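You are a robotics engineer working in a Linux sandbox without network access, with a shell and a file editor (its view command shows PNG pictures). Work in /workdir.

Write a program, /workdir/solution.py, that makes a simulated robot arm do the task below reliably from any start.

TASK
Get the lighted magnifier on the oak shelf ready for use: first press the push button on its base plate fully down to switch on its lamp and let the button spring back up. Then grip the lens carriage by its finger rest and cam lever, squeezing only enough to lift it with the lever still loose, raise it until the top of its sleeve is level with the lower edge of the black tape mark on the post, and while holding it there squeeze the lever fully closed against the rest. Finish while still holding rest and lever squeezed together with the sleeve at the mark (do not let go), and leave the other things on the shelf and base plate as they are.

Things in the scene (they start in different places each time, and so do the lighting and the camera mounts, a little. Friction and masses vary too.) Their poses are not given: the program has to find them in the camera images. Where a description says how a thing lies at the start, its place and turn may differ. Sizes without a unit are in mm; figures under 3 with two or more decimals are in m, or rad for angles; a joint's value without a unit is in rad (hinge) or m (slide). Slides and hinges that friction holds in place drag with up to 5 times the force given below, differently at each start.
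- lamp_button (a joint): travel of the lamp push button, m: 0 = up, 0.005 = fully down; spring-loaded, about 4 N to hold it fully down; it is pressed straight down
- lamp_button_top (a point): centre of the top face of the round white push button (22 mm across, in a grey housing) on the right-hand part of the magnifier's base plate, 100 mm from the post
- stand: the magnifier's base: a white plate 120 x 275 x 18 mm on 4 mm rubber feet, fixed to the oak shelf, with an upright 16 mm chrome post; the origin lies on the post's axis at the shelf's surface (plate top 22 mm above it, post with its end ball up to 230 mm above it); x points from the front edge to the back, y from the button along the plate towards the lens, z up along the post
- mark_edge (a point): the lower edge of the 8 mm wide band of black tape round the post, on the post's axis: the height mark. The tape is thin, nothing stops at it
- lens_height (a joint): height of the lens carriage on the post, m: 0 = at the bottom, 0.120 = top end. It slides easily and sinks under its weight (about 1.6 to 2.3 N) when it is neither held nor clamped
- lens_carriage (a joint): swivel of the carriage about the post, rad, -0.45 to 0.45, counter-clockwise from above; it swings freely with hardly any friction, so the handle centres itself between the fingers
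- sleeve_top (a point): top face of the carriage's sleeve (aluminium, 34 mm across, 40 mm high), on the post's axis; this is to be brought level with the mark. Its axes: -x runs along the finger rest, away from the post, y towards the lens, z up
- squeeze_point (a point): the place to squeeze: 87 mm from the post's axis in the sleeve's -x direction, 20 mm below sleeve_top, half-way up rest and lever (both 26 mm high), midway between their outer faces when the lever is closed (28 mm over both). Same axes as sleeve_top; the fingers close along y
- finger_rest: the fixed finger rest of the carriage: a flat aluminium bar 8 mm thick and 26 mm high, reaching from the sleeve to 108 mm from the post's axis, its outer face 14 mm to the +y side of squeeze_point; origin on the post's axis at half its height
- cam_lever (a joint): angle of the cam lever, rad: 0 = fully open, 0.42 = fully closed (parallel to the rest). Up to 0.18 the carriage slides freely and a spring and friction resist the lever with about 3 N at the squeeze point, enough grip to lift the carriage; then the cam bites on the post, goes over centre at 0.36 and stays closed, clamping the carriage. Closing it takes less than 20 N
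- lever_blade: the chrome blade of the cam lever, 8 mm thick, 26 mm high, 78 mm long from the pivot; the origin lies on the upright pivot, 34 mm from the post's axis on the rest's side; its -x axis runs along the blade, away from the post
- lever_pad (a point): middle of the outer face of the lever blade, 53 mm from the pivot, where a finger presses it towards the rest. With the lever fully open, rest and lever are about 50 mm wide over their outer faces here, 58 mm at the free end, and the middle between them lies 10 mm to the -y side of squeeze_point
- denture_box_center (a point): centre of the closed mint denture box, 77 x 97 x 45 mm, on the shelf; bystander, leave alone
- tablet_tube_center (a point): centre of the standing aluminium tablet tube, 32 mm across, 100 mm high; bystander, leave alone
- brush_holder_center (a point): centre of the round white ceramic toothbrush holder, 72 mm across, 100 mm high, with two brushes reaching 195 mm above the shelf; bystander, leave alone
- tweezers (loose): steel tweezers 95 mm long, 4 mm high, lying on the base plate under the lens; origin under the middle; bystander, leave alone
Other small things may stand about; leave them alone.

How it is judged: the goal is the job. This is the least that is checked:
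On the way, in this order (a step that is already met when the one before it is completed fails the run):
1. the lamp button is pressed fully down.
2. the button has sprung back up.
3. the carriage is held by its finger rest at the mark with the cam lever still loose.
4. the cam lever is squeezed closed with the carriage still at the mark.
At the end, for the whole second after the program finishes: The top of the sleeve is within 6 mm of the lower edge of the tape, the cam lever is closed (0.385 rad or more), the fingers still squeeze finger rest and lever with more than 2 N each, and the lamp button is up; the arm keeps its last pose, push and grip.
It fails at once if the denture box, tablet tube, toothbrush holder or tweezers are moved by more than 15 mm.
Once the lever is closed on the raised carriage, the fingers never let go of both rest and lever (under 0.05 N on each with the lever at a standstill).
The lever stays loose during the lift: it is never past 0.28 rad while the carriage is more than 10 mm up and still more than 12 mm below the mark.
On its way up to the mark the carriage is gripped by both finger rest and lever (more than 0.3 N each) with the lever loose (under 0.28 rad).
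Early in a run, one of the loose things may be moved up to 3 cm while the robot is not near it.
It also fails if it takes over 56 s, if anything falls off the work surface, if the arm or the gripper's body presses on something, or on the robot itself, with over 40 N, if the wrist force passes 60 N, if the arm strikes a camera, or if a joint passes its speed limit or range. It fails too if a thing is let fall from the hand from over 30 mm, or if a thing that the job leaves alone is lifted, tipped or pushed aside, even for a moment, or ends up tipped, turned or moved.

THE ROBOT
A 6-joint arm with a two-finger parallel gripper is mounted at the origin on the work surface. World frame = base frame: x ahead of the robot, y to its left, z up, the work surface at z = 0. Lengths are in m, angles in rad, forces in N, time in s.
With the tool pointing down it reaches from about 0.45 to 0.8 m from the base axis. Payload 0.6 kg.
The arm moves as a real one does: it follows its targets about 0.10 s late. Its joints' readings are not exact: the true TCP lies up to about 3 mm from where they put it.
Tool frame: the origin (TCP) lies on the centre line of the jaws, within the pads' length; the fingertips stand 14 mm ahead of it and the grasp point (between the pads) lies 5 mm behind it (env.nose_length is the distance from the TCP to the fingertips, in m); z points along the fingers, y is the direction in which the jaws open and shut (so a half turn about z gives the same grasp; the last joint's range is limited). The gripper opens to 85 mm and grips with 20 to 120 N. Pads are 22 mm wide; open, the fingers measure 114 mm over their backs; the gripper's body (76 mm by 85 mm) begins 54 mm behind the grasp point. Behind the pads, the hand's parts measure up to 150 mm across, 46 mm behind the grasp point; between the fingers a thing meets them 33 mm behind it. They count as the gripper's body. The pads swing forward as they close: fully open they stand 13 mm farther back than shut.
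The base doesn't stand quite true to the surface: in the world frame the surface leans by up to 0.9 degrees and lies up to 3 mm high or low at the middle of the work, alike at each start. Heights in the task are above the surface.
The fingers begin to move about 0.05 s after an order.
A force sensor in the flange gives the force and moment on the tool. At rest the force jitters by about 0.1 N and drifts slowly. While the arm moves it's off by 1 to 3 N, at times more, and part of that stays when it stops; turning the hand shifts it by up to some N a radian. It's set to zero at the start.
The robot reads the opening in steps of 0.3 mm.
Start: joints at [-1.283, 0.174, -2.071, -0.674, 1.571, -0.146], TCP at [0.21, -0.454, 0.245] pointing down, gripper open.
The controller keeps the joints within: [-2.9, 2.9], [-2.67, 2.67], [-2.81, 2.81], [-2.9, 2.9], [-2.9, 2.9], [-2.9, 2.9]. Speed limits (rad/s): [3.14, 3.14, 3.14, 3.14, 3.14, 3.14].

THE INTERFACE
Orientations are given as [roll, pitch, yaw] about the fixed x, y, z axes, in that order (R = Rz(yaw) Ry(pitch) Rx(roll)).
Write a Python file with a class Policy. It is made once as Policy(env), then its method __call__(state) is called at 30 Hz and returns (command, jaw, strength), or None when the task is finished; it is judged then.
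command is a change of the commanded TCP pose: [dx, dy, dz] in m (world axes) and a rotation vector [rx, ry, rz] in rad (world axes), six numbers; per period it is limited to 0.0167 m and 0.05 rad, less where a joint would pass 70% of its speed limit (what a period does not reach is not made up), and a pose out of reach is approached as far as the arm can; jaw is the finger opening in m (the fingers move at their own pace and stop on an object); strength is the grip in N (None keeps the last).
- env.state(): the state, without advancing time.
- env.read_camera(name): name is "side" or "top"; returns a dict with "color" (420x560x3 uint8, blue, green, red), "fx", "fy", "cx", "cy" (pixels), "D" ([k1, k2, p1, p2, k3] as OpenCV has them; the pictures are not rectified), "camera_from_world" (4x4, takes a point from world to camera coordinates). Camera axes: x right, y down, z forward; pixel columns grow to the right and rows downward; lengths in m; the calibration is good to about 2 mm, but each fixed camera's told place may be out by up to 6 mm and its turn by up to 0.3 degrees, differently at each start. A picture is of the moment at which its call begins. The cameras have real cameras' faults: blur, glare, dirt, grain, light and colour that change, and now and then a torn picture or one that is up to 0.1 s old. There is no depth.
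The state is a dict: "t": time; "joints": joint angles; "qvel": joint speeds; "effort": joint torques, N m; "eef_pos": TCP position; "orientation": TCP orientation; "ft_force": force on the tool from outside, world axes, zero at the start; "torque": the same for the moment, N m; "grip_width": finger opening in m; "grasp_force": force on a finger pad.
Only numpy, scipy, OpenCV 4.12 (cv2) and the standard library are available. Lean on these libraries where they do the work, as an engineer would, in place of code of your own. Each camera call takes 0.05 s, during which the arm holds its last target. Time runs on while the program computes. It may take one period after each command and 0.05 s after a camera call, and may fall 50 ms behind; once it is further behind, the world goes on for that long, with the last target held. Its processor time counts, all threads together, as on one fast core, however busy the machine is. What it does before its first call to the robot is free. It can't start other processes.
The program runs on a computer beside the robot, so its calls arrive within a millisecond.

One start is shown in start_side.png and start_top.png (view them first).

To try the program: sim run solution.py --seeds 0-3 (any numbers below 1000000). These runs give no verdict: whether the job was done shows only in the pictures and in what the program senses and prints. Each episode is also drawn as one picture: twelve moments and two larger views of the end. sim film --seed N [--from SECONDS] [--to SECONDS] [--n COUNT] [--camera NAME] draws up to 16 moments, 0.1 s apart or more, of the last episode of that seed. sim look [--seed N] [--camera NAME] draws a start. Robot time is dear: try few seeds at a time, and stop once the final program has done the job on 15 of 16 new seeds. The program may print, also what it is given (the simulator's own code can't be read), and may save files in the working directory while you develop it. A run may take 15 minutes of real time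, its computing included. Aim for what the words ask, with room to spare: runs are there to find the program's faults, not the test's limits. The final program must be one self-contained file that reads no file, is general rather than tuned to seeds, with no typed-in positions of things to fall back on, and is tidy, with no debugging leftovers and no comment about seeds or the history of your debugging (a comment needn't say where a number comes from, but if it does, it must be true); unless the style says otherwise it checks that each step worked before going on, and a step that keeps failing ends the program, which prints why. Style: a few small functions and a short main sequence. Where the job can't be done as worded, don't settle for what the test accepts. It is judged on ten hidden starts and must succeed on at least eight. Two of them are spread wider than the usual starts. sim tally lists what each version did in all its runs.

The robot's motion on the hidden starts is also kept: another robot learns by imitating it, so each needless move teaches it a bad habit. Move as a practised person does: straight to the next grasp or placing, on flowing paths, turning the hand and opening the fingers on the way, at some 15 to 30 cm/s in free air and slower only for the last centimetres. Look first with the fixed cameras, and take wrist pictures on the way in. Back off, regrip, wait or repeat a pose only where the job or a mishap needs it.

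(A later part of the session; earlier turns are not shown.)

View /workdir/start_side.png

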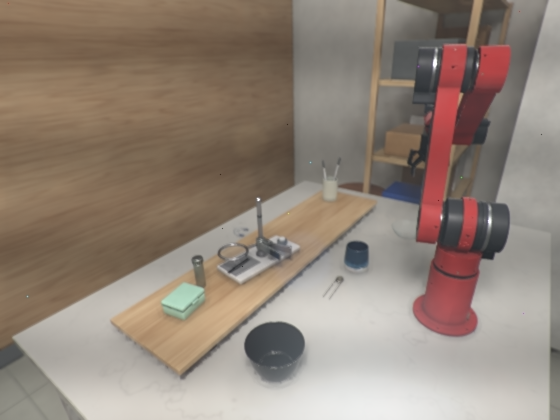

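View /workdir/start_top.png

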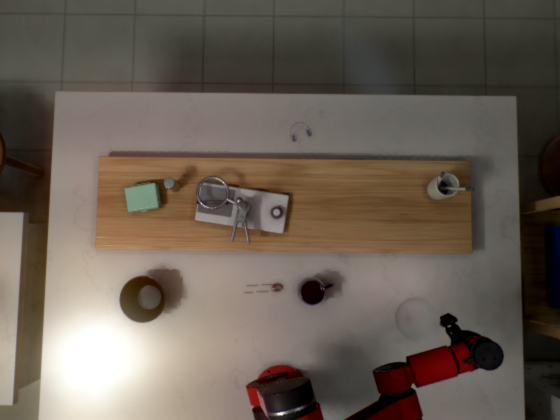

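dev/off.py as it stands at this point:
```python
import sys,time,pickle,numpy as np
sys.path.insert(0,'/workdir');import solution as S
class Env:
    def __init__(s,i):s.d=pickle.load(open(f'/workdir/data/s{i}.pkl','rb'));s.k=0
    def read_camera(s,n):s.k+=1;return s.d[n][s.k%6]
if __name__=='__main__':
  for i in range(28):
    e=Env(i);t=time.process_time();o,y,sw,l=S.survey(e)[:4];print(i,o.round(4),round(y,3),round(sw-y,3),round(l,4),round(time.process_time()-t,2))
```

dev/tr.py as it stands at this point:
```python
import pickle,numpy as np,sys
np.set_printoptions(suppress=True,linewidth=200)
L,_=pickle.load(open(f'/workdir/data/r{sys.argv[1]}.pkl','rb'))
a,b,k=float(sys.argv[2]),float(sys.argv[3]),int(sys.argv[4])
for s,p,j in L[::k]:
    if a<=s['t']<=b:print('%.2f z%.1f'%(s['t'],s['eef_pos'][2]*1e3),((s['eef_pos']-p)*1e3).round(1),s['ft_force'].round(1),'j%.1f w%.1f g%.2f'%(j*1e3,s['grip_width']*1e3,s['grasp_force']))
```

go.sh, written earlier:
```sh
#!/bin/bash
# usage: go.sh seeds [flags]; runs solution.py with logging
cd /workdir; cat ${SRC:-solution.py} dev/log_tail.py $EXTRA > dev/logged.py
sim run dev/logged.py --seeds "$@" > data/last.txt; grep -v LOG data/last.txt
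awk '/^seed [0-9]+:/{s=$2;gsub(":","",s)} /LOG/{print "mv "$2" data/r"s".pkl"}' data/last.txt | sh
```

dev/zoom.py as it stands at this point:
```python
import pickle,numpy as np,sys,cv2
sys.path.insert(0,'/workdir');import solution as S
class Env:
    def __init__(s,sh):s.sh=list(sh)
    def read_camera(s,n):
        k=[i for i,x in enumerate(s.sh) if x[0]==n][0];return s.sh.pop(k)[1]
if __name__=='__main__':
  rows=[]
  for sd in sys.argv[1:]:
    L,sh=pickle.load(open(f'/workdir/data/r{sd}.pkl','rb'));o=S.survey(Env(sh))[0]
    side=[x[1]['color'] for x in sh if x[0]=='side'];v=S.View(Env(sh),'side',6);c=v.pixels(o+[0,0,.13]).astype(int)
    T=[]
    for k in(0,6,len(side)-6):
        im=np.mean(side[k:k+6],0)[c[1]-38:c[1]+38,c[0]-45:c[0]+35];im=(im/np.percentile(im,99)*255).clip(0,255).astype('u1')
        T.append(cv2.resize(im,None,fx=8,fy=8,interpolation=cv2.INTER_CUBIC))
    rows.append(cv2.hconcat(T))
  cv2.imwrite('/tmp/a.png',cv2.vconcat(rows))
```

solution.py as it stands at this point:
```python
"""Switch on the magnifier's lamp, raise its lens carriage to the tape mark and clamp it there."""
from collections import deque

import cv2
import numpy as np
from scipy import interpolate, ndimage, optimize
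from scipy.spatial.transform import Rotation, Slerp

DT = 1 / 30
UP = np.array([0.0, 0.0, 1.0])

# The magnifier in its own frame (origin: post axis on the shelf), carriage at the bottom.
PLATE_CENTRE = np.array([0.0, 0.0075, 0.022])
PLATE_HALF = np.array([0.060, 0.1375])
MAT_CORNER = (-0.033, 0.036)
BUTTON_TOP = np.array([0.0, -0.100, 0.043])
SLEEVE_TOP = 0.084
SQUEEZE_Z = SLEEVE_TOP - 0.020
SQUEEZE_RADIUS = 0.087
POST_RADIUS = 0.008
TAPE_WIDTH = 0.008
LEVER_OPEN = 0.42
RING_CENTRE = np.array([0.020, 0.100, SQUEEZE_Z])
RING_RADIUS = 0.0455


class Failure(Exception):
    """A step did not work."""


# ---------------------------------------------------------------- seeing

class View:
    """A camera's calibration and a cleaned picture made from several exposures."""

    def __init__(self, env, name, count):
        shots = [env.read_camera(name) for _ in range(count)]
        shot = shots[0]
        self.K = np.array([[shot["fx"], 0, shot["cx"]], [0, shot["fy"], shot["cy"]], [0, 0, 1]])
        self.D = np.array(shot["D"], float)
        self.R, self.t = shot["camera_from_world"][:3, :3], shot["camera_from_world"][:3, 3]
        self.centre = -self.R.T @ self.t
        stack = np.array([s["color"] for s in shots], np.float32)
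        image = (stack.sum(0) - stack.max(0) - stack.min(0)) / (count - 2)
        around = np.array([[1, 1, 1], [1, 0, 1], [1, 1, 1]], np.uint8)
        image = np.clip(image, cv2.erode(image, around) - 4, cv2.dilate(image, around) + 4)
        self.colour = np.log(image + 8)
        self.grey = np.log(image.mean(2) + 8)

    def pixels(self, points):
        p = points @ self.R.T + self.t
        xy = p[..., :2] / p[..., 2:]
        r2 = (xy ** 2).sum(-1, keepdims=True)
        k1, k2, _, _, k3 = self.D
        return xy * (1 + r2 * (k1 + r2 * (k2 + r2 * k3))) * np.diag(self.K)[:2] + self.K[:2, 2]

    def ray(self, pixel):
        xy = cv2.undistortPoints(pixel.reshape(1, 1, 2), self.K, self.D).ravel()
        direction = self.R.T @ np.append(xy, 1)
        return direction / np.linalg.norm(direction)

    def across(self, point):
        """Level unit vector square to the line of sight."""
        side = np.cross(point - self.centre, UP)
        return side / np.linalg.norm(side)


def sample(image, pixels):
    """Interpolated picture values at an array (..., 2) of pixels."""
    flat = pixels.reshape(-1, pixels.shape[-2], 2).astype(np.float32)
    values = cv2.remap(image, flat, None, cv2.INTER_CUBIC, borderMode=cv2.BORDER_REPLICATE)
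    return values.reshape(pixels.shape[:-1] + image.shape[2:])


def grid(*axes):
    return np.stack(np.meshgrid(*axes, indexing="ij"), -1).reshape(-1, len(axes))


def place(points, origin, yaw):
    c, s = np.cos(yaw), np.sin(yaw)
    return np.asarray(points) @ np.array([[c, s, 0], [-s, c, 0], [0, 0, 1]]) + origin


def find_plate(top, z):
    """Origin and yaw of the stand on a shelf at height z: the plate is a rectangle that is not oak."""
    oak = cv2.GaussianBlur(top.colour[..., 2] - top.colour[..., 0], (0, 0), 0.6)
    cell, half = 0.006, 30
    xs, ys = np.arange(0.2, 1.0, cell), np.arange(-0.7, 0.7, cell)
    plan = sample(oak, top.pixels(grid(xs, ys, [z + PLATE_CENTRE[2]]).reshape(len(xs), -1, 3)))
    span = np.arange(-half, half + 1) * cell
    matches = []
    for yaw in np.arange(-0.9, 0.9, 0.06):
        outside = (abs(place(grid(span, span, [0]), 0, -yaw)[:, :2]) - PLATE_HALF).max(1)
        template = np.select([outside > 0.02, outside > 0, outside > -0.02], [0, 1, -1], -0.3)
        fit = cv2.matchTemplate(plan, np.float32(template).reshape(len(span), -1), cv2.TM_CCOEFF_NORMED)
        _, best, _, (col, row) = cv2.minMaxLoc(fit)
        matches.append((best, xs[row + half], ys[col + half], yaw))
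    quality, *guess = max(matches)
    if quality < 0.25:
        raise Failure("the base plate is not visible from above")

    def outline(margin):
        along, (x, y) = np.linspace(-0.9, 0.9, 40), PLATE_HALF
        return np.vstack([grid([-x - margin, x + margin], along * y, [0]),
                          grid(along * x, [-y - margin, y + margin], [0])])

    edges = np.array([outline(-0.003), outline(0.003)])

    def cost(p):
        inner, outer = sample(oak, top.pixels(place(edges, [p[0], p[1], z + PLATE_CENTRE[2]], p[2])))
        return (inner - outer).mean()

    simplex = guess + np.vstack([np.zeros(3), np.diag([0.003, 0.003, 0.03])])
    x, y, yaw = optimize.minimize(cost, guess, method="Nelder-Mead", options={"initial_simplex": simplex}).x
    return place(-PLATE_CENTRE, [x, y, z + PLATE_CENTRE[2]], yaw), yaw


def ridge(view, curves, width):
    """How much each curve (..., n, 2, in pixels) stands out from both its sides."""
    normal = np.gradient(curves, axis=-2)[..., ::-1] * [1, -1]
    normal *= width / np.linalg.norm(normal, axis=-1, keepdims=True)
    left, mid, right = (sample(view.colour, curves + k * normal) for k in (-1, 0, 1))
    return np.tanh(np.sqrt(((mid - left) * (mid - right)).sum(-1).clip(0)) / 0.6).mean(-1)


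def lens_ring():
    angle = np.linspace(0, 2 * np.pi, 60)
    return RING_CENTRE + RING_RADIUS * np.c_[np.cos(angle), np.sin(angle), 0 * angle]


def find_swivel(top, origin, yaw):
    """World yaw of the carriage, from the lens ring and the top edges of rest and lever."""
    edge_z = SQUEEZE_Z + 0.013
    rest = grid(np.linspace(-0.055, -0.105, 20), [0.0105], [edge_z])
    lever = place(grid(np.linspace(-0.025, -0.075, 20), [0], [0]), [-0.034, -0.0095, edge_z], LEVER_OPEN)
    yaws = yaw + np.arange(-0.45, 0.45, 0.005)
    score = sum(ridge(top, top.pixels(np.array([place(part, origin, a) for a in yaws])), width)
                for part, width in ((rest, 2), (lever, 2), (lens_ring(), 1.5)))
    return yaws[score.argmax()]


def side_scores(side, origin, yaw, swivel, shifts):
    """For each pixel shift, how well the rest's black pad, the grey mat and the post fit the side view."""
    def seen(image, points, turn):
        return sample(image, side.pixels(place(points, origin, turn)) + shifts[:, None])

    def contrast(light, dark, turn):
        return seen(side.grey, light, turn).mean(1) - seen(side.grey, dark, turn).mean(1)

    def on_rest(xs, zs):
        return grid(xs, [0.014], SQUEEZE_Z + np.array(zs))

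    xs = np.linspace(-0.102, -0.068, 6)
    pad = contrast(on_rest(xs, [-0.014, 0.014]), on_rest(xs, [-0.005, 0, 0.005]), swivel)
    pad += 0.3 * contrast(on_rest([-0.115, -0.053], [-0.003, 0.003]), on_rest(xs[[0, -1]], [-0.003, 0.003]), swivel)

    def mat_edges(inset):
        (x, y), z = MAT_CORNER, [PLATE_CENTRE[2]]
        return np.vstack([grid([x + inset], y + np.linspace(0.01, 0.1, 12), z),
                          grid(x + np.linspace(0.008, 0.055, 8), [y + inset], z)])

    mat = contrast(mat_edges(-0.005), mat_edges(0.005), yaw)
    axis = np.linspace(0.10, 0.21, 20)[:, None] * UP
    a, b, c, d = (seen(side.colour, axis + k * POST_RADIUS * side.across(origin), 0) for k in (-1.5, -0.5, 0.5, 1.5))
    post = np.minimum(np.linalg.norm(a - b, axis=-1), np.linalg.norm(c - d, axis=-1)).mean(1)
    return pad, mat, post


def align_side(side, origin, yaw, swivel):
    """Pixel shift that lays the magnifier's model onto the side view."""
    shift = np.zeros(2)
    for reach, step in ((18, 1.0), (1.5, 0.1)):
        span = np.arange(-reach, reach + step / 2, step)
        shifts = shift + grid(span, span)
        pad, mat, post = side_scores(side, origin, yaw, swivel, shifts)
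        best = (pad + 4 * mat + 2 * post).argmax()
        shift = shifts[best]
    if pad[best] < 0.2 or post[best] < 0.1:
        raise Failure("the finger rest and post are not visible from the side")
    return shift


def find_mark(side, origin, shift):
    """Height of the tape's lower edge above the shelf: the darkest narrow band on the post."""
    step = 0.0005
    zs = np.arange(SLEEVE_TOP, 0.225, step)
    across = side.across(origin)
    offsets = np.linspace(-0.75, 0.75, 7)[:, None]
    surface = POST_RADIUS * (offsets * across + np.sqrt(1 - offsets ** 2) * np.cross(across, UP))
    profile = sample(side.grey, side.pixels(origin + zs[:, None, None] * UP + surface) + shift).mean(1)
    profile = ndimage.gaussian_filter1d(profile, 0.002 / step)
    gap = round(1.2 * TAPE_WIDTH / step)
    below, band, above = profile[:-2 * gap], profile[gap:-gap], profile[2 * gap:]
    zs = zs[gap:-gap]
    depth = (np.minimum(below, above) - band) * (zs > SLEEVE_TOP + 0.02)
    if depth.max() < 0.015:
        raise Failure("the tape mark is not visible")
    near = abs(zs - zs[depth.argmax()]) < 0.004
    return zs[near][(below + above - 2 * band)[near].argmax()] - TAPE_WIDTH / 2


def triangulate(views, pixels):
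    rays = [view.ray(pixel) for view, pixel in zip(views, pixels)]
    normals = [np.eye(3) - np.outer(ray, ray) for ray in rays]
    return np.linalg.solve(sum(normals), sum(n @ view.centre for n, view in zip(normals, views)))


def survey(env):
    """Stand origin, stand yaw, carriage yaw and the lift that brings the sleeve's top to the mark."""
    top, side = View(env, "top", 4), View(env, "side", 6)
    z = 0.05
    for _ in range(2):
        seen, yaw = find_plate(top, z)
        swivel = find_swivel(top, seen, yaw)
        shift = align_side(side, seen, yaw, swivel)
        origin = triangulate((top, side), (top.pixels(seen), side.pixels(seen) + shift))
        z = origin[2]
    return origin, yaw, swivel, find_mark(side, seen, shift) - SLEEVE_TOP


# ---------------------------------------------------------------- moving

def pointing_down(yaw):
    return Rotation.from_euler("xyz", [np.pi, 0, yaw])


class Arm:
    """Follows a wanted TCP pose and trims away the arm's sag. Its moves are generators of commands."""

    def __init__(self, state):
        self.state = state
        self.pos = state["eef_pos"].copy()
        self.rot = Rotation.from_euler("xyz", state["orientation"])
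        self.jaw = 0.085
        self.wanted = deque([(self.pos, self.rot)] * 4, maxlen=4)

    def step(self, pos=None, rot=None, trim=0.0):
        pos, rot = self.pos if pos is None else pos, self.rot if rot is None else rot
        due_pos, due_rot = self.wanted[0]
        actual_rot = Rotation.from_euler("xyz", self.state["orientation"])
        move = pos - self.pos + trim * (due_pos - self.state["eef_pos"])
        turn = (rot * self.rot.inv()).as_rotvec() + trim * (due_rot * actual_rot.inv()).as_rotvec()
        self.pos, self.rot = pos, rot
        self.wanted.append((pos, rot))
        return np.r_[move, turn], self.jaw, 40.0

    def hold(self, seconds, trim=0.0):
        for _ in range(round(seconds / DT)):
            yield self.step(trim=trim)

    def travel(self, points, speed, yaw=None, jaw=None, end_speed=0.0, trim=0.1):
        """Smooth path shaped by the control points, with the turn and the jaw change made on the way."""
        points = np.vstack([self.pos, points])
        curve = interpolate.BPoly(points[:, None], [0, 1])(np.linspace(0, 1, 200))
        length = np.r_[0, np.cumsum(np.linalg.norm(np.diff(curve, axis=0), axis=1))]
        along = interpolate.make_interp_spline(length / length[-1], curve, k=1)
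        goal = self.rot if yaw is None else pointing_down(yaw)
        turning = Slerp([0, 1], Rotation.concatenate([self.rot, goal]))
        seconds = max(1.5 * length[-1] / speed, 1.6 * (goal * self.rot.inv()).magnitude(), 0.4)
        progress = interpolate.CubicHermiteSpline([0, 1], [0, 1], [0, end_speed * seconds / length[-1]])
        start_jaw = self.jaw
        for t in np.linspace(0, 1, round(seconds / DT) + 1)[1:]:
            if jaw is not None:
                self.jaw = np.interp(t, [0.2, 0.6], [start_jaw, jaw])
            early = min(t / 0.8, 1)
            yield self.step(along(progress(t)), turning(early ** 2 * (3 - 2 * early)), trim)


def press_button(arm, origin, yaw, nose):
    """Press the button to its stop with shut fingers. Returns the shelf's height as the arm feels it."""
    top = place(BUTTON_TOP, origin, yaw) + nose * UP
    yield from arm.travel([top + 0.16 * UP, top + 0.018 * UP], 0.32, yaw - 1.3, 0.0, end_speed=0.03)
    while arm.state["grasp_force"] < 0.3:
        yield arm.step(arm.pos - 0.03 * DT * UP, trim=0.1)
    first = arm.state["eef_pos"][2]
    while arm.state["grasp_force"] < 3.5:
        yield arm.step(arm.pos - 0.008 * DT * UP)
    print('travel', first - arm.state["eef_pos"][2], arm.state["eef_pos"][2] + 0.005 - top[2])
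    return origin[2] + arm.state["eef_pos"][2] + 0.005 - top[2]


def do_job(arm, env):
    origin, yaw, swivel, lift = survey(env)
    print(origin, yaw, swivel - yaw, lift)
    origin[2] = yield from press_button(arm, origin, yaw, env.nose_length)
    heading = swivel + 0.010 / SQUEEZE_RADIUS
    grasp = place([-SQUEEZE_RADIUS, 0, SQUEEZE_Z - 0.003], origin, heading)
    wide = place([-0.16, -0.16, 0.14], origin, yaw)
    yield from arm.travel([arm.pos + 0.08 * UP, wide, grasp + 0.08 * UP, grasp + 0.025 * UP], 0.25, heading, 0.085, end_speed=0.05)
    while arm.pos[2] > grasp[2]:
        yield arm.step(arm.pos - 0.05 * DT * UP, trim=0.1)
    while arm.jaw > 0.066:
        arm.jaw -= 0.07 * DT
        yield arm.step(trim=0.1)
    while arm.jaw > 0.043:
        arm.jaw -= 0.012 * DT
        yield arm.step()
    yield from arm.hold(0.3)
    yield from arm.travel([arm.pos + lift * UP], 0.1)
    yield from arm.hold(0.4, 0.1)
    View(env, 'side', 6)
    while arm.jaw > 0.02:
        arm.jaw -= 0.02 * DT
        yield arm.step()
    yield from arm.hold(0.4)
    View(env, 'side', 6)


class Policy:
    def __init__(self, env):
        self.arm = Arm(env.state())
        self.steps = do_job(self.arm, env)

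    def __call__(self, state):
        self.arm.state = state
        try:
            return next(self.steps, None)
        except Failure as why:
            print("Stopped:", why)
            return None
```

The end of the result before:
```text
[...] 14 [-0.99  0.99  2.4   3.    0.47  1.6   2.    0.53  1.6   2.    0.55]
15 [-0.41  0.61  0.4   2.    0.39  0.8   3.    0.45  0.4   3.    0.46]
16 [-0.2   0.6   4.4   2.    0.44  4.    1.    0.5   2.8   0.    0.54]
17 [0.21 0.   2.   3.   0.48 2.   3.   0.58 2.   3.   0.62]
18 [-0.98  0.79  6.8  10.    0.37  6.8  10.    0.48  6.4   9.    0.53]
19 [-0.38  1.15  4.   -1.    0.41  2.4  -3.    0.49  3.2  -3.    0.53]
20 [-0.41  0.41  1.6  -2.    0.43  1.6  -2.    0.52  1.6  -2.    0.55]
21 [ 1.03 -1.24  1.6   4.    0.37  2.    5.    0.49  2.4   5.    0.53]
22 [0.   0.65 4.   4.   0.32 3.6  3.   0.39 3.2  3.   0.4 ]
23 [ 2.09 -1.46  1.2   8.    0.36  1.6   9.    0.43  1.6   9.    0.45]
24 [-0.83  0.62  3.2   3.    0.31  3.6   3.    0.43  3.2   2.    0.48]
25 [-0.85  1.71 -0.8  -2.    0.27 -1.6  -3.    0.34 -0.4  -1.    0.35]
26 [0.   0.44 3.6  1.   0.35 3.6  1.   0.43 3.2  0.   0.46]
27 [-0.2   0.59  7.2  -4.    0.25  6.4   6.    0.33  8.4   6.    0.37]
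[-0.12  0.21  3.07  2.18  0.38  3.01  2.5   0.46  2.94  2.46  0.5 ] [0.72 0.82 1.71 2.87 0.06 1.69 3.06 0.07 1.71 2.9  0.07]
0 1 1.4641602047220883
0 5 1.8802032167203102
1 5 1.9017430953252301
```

```bash
cd /workdir/dev; cat > ringtest2.py <<'E'
from off import *
from solution import *
D=[]
for i in range(28):
    e=Env(i);top,side=View(e,'top',4),View(e,'side',6)
    seen,yaw=find_plate(top,.051);sw=find_swivel(top,seen,yaw);sh=align_side(side,seen,yaw,sw);D.append((top,side,seen,sw,sh))
def ring(p):
    a=np.linspace(0,2*np.pi,60);return p[:3]+p[3]*np.c_[np.cos(a),np.sin(a),0*a]
def dark(view,curves,width):
    normal = np.gradient(curves, axis=-2)[..., ::-1] * [1, -1]
    normal *= width / np.linalg.norm(normal, axis=-1, keepdims=True)
    l,m,r=(sample(view.grey, curves + k * normal) for k in (-1, 0, 1))
    return np.tanh((np.minimum(l,r)-m).clip(0)/.3).mean(-1)
def sat(view,curves,width):
    normal = np.gradient(curves, axis=-2)[..., ::-1] * [1, -1]
    normal *= width / np.linalg.norm(normal, axis=-1, keepdims=True)
    l,m,r=(sample(view.colour, curves + k * normal) for k in (-1, 0, 1))
    return np.tanh(np.minimum(np.linalg.norm(l-m,axis=-1),np.linalg.norm(r-m,axis=-1))/.3).mean(-1)
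for name,f in(('ridge',ridge),('dark',dark),('sat',sat)):
  for w in (1.5,2.2):
    def cost(p):return -sum(f(s,s.pixels(place(ring(p),o,sw))[None]+sh,w)[0]+ridge(t,t.pixels(place(ring(p),o,sw))[None],1.5)[0] for t,s,o,sw,sh in D)
    x=np.r_[RING_CENTRE,RING_RADIUS];p=optimize.minimize(cost,x,method='Nelder-Mead',options=dict(initial_simplex=np.vstack([x,x+.002*np.eye(4)]))).x
    hs=np.arange(-.012,.012,.0002)
    z=[hs[f(s,s.pixels(place(ring(p),o,sw)+hs[:,None,None]*UP)+sh,w).argmax()]*1e3 for t,s,o,sw,sh in D]
    print(name,w,p.round(4),np.std(z).round(2),np.round(z,1).tolist())
E
python3 ringtest2.py
```

```text
ridge 1.5 [0.0199 0.0988 0.0654 0.0453] 1.64 [-0.2, -0.4, 0.2, 1.4, -0.2, -1.4, 1.2, 3.0, -0.4, 0.4, 1.2, 0.6, 0.2, -0.6, -1.2, -2.8, 1.6, -1.2, -0.6, 2.4, 0.2, -2.0, 1.0, -5.0, 0.4, -2.6, 1.2, 0.8]
ridge 2.2 [0.0199 0.0988 0.0652 0.0453] 1.76 [0.2, 0.2, 0.2, 1.0, -0.6, -1.2, 1.2, 1.4, -0.4, 0.6, 1.4, 1.2, 0.6, -0.8, -1.4, -2.8, 1.0, -0.6, -0.2, 3.4, 1.2, -2.0, 1.4, -4.6, 0.6, -1.8, 1.6, 4.4]
dark 1.5 [0.0199 0.0987 0.0651 0.0453] 1.71 [0.0, -3.4, 0.2, 0.6, 0.4, -1.2, 1.8, 3.0, -0.4, -0.6, 1.2, 0.4, -0.8, -1.6, -0.8, -2.8, 1.4, -1.4, -0.2, 2.2, -0.6, -1.8, -0.2, -4.8, -1.6, -2.4, 1.6, 0.8]
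dark 2.2 [0.0199 0.0988 0.065  0.0454] 1.49 [-0.2, -0.4, -0.2, 0.6, 0.0, -0.8, 1.8, 2.8, -0.4, -1.8, 1.0, 0.6, -0.8, -1.4, -0.8, -2.4, 0.6, -1.0, -0.2, 2.4, -0.2, -1.8, -0.2, -4.6, -0.6, -1.2, 1.8, -1.6]
sat 1.5 [0.0199 0.0987 0.0658 0.0453] 2.26 [-1.6, -4.6, 0.2, -0.2, -0.4, -1.4, 1.2, 3.2, -1.0, 0.2, 0.6, 0.0, -1.2, -8.0, -1.2, -0.4, 1.2, -1.8, -0.8, 1.8, -3.2, -2.4, 0.2, -5.4, -2.8, 0.8, 0.4, 0.0]
sat 2.2 [0.0198 0.0988 0.0656 0.0453] 2.04 [-2.4, -5.0, -0.6, 1.8, -0.8, -0.8, 1.2, 3.8, -0.4, 1.4, 1.8, 0.6, -1.8, -1.8, -0.6, -3.0, 2.2, -1.2, -0.4, 1.6, 0.4, -2.4, 0.6, -5.0, -2.8, 0.2, 0.2, 0.6]
```

```bash
cd /workdir; python3 - <<'E'
s=open('solution.py').read()
s=s.replace('''RING_CENTRE = np.array([0.020, 0.100, SQUEEZE_Z])
RING_RADIUS = 0.0455
''','''RING_CENTRE = np.array([0.020, 0.099, 0.065])
RING_RADIUS = 0.0453
BUTTON_TRAVEL = 0.005
CLOSED_WIDTH = 0.028
''')
s=s.replace("from collections import deque\n","from collections import deque\nfrom types import SimpleNamespace\n")
a=s.index('def survey');b=s.index('# ---------------------------------------------------------------- moving')
s=s[:a]+'''def ring_height(side, seen, shift, swivel, expected):
    """Height of the carriage above its lowest place, read from the lens ring in the side view."""
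    heights = np.arange(-0.01, expected + 0.015, 0.0005)
    rings = np.array([place(lens_ring(), seen, swivel + a) for a in np.arange(-0.16, 0.17, 0.02)])
    score = ridge(side, side.pixels(rings[:, None] + heights[:, None, None] * UP) + shift, 2.2)
    print('ring', expected, heights[score.max(0).argmax()], score.max(1).argmax() * .02 - .16, score.max())
    return heights[score.max(0).argmax()]


def survey(env):
    """Locate the magnifier with both cameras. `seen` and `shift` place its model in the side view."""
    top, side = View(env, "top", 4), View(env, "side", 6)
    z = 0.05
    for _ in range(2):
        seen, yaw = find_plate(top, z)
        swivel = find_swivel(top, seen, yaw)
        shift = align_side(side, seen, yaw, swivel)
        origin = triangulate((top, side), (top.pixels(seen), side.pixels(seen) + shift))
        z = origin[2]
    return SimpleNamespace(origin=origin, yaw=yaw, swivel=swivel, seen=seen, shift=shift,
                           lift=find_mark(side, seen, shift) - SLEEVE_TOP,
                           ring_zero=ring_height(side, seen, shift, swivel, 0))


'''+s[b:]
a=s.index('def press_button');b=s.index('class Policy')
s=s[:a]+'''# ---------------------------------------------------------------- the job

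def push_down(arm, lowest):
    """Push down to a hard stop. Returns the TCP's heights at the first touch and at the stop."""
    touch, free = None, arm.force[2]
    while arm.force[2] - free < 7.5 and arm.pos[2] > lowest:
        if touch is None and arm.pad_force > 0.25:
            touch = arm.height
        if touch is None:
            free += 0.1 * (arm.force[2] - free)
            yield arm.step(arm.pos - 0.03 * DT * UP, trim=0.1)
        else:
            yield arm.step(arm.pos - 0.009 * DT * UP)
    return touch or arm.height, arm.height


def press_button(arm, stand, nose):
    """Press the button with shut fingers; its stop also gives the shelf's height as the arm feels it."""
    top = place(BUTTON_TOP, stand.origin, stand.yaw) + nose * UP
    lead_in = [top + [-0.15, 0, 0.15], top + 0.15 * UP]
    for aside in (0, 0.01, -0.01):
        above = place([aside, 0, 0.022], top, stand.yaw)
        yield from arm.travel(lead_in + [above], 0.33, stand.yaw - 1.3, jaw=0, end_speed=0.03)
        touch, stop = yield from push_down(arm, top[2] - 0.03)
        print('press', touch - stop, stop + BUTTON_TRAVEL - top[2])
        if 0.003 < touch - stop < 0.008:
            stand.origin[2] += stop + BUTTON_TRAVEL - top[2]
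            return
        lead_in = [arm.pos + 0.05 * UP]
    raise Failure("the button did not give way under the fingers")


def go_round_post(arm, stand, grasp, heading):
    """Leave the button, feeling it follow the fingers up, and swing round the post to above the handle."""
    pressed = followed = arm.height
    wide = place([-0.16, -0.16, 0.13], stand.origin, stand.yaw)
    path = [arm.pos + 0.08 * UP, wide, grasp + 0.08 * UP, grasp + 0.025 * UP]
    for command in arm.travel(path, 0.27, heading, jaw=OPEN, end_speed=0.05):
        if arm.pad_force > 0.2:
            followed = max(followed, arm.height)
        yield command
    print('followed', followed - pressed)
    if followed - pressed < 0.0015:
        raise Failure("the button did not spring back up")


def straddle_handle(arm, grasp, heading):
    """Lower the open fingers round rest and lever; step aside if a finger lands on one of them."""
    jaw_axis = place([0, 1, 0], 0, heading)
    for _ in range(3):
        force, torque = arm.force, arm.state["torque"]
        while arm.pos[2] > grasp[2] and arm.force[2] - force[2] < 6:
            yield arm.step(arm.pos - min(0.05 * DT, arm.pos[2] - grasp[2] + 1e-6) * UP, trim=0.1)
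        if arm.pos[2] <= grasp[2]:
            return
        about_tips = arm.state["torque"] - torque + np.cross(SENSOR_TO_TIPS * UP, arm.force - force)
        grasp = grasp + 0.011 * np.sign(np.cross(UP, about_tips) @ jaw_axis) * jaw_axis
        print('aside', np.cross(UP, about_tips) @ jaw_axis, arm.force - force)
        yield from arm.travel([arm.pos + 0.03 * UP, grasp + 0.025 * UP], 0.1)
    raise Failure("the fingers keep landing on top of the handle")


def lever_width(open_width, angle):
    """Finger opening at a lever angle, given the opening at which the fingers met the open lever."""
    return np.interp(angle, [0, LEVER_OPEN], [open_width, CLOSED_WIDTH])


def grip_loosely(arm):
    """Close until the lever's spring carries the grip. Returns the opening at which the lever was met."""
    yield from arm.close_to(0.066, 0.07, trim=0.1)
    while arm.pad_force < 2 or arm.width > 0.062:
        if arm.width < 0.045:
            raise Failure("rest and lever are not between the fingers")
        arm.jaw -= 0.028 * DT
        yield arm.step()
    open_width = arm.width + 0.0005
    yield from arm.close_to(lever_width(open_width, 0.13), 0.028)
    yield from arm.hold(0.1)
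    print('grip', open_width, arm.width, arm.pad_force)
    return open_width


def raise_to_mark(arm, env, stand, heading, open_width):
    """Lift with the lever loose, then check the height in the side view and make up any slip."""
    missing, tightest = stand.lift + PAD_SWING, lever_width(open_width, 0.175)
    for _ in range(3):
        for command in arm.travel([arm.pos + missing * UP], 0.12):
            if arm.pad_force < 2.8:
                arm.jaw = max(arm.jaw - 0.004 * DT, tightest)
            yield command
        yield from arm.hold(0.2, trim=0.1)
        if arm.pad_force < 0.5:
            raise Failure("the carriage slipped out of the fingers")
        height = ring_height(View(env, "side", 6), stand.seen, stand.shift, heading - 0.07, stand.lift)
        missing = stand.lift + PAD_SWING - (height - stand.ring_zero)
        print('missing', missing, arm.width, arm.pad_force)
        if abs(missing) < 0.0045:
            return
    raise Failure("the sleeve does not stay at the mark")


def clamp(arm):
    yield from arm.close_to(CLOSED_WIDTH - 0.008, 0.035)
    yield from arm.hold(0.2)
    print('clamp', arm.width, arm.pad_force)
    if abs(arm.width - CLOSED_WIDTH) > 0.002 or arm.pad_force < 10:
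        raise Failure("the lever is not squeezed fully closed")


def do_job(arm, env):
    stand = survey(env)
    print(stand)
    yield from press_button(arm, stand, env.nose_length)
    heading = min(stand.swivel + 0.010 / SQUEEZE_RADIUS, stand.yaw + 0.33)
    grasp = place([-SQUEEZE_RADIUS, 0, SQUEEZE_Z - 0.003], stand.origin, heading)
    yield from go_round_post(arm, stand, grasp, heading)
    yield from straddle_handle(arm, grasp, heading)
    open_width = yield from grip_loosely(arm)
    yield from raise_to_mark(arm, env, stand, heading, open_width)
    yield from clamp(arm)


'''+s[b:]
s=s.replace('''CLOSED_WIDTH = 0.028
''','''CLOSED_WIDTH = 0.028

# The hand.
OPEN = 0.085
SENSOR_TO_TIPS = 0.205
PAD_SWING = 0.001  # allowance for the pads swinging down during the last squeeze
''')
s=s.replace("self.jaw = 0.085","self.jaw = OPEN")
s=s.replace('''    def step(self, pos=None''','''    height = property(lambda self: self.state["eef_pos"][2])
    force = property(lambda self: self.state["ft_force"])
    width = property(lambda self: self.state["grip_width"])
    pad_force = property(lambda self: self.state["grasp_force"])

    def step(self, pos=None''')
s=s.replace('''    def travel(self''','''    def close_to(self, width, speed, trim=0.0):
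        while self.jaw > width:
            self.jaw = max(self.jaw - speed * DT, width)
            yield self.step(trim=trim)

    def travel(self''')
open('solution.py','w').write(s)
E
sed -i 's/S.survey(Env(sh))\[0\]/S.survey(Env(sh)).origin/' dev/zoom.py
dev/go.sh 0-2; dev/go.sh 26; python3 dev/tr.py 0 6.5 20 3;  python3 dev/zoom.py 0 1 2 >/dev/null
```

View /tmp/a.png

```text
seed 0: ran (11.58 s, 0.05 s of it while the program computed)
  peaks (forces smoothed over 0.04 s; joint_speed as a share of its limit): {'wrist_N': 14.5, 'joint_speed': 0.39}
  printed:
    ring 0 0.00150000000000001 0.01999999999999999 0.5568766
    namespace(origin=array([ 0.56288369, -0.14340676,  0.04295065]), yaw=np.float64(-0.2958960399767644), swivel=np.float64(-0.34089603997676404), seen=array([ 0.56510375, -0.14217195,  0.04241558]), shift=array([1.30000000e+00, 1.33226763e-15]), lift=np.float64(0.0920000000000001), ring_zero=np.float64(0.00150000000000001))
    press 0.004281546619761559 0.008086554312464064
    followed 0.004198166180346574
    grip 0.054675 0.046475 3.9470674371114
    ring 0.0920000000000001 0.0915000000000001 0.01999999999999999 0.47837678
    missing 0.0030000000000000165 0.045925 2.21596498391591
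    clamp 0.0264 40.04158616065979
seed 1: ran (14.07 s)
  peaks (forces smoothed over 0.04 s; joint_speed as a share of its limit): {'wrist_N': 16.93, 'joint_speed': 0.39}
  printed:
    ring 0 0.0010000000000000096 0.01999999999999999 0.5008307
    namespace(origin=array([0.59853701, 0.21710239, 0.05808316]), yaw=np.float64(0.27309580655358534), swivel=np.float64(0.3580958065535858), seen=array([0.60003092, 0.21830684, 0.0583208 ]), shift=array([1.2, 0.1]), lift=np.float64(0.05000000000000006), ring_zero=np.float64(0.0010000000000000096))
    press 0.004362927514854051 -0.006305294143159015
    followed 0.005185916973378599
    grip 0.056600000000000004 0.047850000000000004 3.5554758012585808
    ring 0.05000000000000006 0.04750000000000005 -0.08 0.6100212
    missing 0.004500000000000018 0.047025000000000004 2.4521149357315153
    ring 0.05000000000000006 0.052500000000000054 -0.08 0.5720412
    missing -0.0004999999999999866 0.04675 2.3040324496105313
    clamp 0.0286 37.12505767587572
seed 2: ran (12.38 s, 0.05 s of it while the program computed)
  peaks (forces smoothed over 0.04 s; joint_speed as a share of its limit): {'wrist_N': 16.46, 'joint_speed': 0.39}
  printed:
    ring 0 0.00150000000000001 0.01999999999999999 0.55744755
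    namespace(origin=array([ 0.60832228, -0.06940648,  0.04864195]), yaw=np.float64(-0.24725524137692464), swivel=np.float64(-0.08225524137692411), seen=array([ 0.60731614, -0.07003189,  0.0488367 ]), shift=array([-6.00000000e-01,  1.33226763e-15]), lift=np.float64(0.08000000000000008), ring_zero=np.float64(0.00150000000000001))
    press 0.004407230980517943 0.0027098593660263987
    followed 0.004253522550281538
    grip 0.051925000000000006 0.04455 3.9354173076571897
    ring 0.08000000000000008 0.07850000000000008 -0.01999999999999999 0.50637496
    missing 0.004000000000000017 0.044000000000000004 3.2435556105338037
    clamp 0.026675 39.91825997829437
seed 0 drawn, picture: /workdir/pics/film_33_0.png
seed 1 drawn, picture: /workdir/pics/film_33_1.png
seed 2 drawn, picture: /workdir/pics/film_33_2.png
3 run
seed 26: ran (12.32 s, 0.05 s of it while the program computed)
  peaks (forces smoothed over 0.04 s; joint_speed as a share of its limit): {'wrist_N': 12.83, 'joint_speed': 0.42}
  printed:
    ring 0 0.00150000000000001 0.0 0.44696808
    namespace(origin=array([ 0.54776819, -0.16204333,  0.05422991]), yaw=np.float64(0.1274905792326405), swivel=np.float64(-0.002509420767359216), seen=array([ 0.54335042, -0.1647155 ,  0.05457892]), shift=array([-2.60000000e+00,  1.33226763e-15]), lift=np.float64(0.058000000000000065), ring_zero=np.float64(0.00150000000000001))
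    press 0.00502574541917844 -0.003055198486344224
    followed 0.005049795635288221
    grip 0.057425000000000004 0.048400000000000006 3.1417909511947073
    ring 0.058000000000000065 0.055000000000000056 -0.04000000000000001 0.43390334
    missing 0.005500000000000019 0.046475 3.218486518599093
    ring 0.058000000000000065 0.06100000000000006 -0.04000000000000001 0.46650493
    missing -0.0004999999999999866 0.045925 2.4288457562215626
    clamp 0.02695 38.33435227163136
seed 26 drawn, picture: /workdir/pics/film_34_26.png
1 run
6.55 z112.4 [-0.1  0.1  0.3] [-4.9 -1.2 -0.1] j65.1 w67.4 g0.00
6.65 z112.5 [0.1 0.  0.5] [-4.8 -1.  -0.2] j62.3 w64.4 g0.00
6.75 z112.4 [0.  0.1 0.4] [-4.5 -0.5  0.3] j59.5 w61.6 g0.00
6.85 z112.4 [-0.   0.1  0.3] [-4.4 -0.8 -0. ] j56.7 w58.9 g0.00
6.95 z112.4 [-0.1 -0.4  0.3] [-6.  -1.9  0.7] j53.9 w56.1 g0.69
7.05 z112.3 [-0.2 -0.2  0.3] [-7.  -1.9  1.5] j51.1 w53.4 g3.04
7.15 z112.2 [-0.1  0.6  0.2] [-8.2  1.5  3.1] j48.3 w50.6 g3.84
7.25 z112.1 [-0.2  0.8  0.1] [-9.2  2.   3.2] j46.4 w47.9 g3.98
7.35 z112.1 [-0.2  0.8 -0.1] [-9.3  2.2  4.4] j46.4 w46.5 g3.95
7.45 z112.1 [-0.2  0.8 -3.3] [-9.   1.4  4.2] j46.4 w46.5 g3.92
7.55 z113.5 [-0.4  0.9 -8.2] [-4.2  0.7 -0.1] j46.4 w46.5 g3.51
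7.65 z118.7 [ -0.4   0.9 -11.8] [-3.2 -0.2 -3.8] j46.4 w46.5 g3.18
7.75 z127.2 [ -0.5   0.8 -13.8] [-4.7  1.1 -3.4] j46.4 w46.5 g3.15
7.85 z137.3 [ -0.5   0.7 -15.3] [-3.7  1.2 -3.3] j46.4 w46.5 g3.17
7.95 z148.5 [ -0.6   0.7 -16. ] [-5.7  1.8 -3.1] j46.4 w46.5 g3.18
8.05 z160.1 [ -0.7   0.6 -15.9] [-5.4  2.7 -4.4] j46.4 w46.5 g3.16
8.15 z171.7 [ -0.7   0.6 -14.9] [-7.   1.4 -3.5] j46.4 w46.5 g3.11
8.25 z182.4 [ -0.8   0.5 -12.9] [-7.1  1.2 -3. ] j46.4 w46.5 g3.03
8.35 z191.8 [-0.8  0.2 -9.9] [-8.3  0.5 -2.4] j46.2 w46.5 g2.54
8.45 z199.2 [-0.5 -0.1 -5.7] [-9.5  2.5 -2.2] j46.0 w46.2 g3.95
8.55 z203.2 [-0.5 -0.4 -1.9] [-10.7   2.6  -3.1] j46.0 w46.2 g3.86
8.65 z205.0 [ 0.3 -0.7 -0. ] [-7.2  0.5 -3.4] j46.0 w45.9 g2.20
9.05 z206.6 [ 1.6 -1.5  1.5] [-7.9  1.1 -3.2] j43.7 w45.9 g2.24
9.15 z206.3 [ 1.2 -1.6  1.2] [-9.8  2.2 -2.8] j40.2 w42.9 g4.44
9.25 z205.9 [ 0.7 -1.7  0.8] [-14.7   2.6  -1.3] j36.7 w39.6 g9.38
9.35 z205.6 [ 0.2 -1.7  0.5] [-16.7   3.1  -0.2] j33.2 w36.0 g10.20
9.45 z205.6 [ 0.3 -1.5  0.6] [-17.4   4.1   0.7] j29.7 w32.5 g8.03
9.55 z206.3 [ 1.2 -1.2  1.2] [-11.8   3.9  -1.1] j26.2 w29.2 g5.41
9.65 z206.5 [ 1.4 -1.   1.5] [-13.3   4.3   1.8] j22.7 w26.4 g40.22
9.75 z206.6 [ 1.4 -1.   1.5] [-13.    4.1   1.1] j20.0 w26.4 g39.88
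9.85 z206.5 [ 1.4 -1.   1.5] [-12.3   4.4   1.9] j20.0 w26.4 g40.04
9.95 z206.5 [ 1.4 -1.   1.5] [-12.6   4.3   1.9] j20.0 w26.4 g40.06
```

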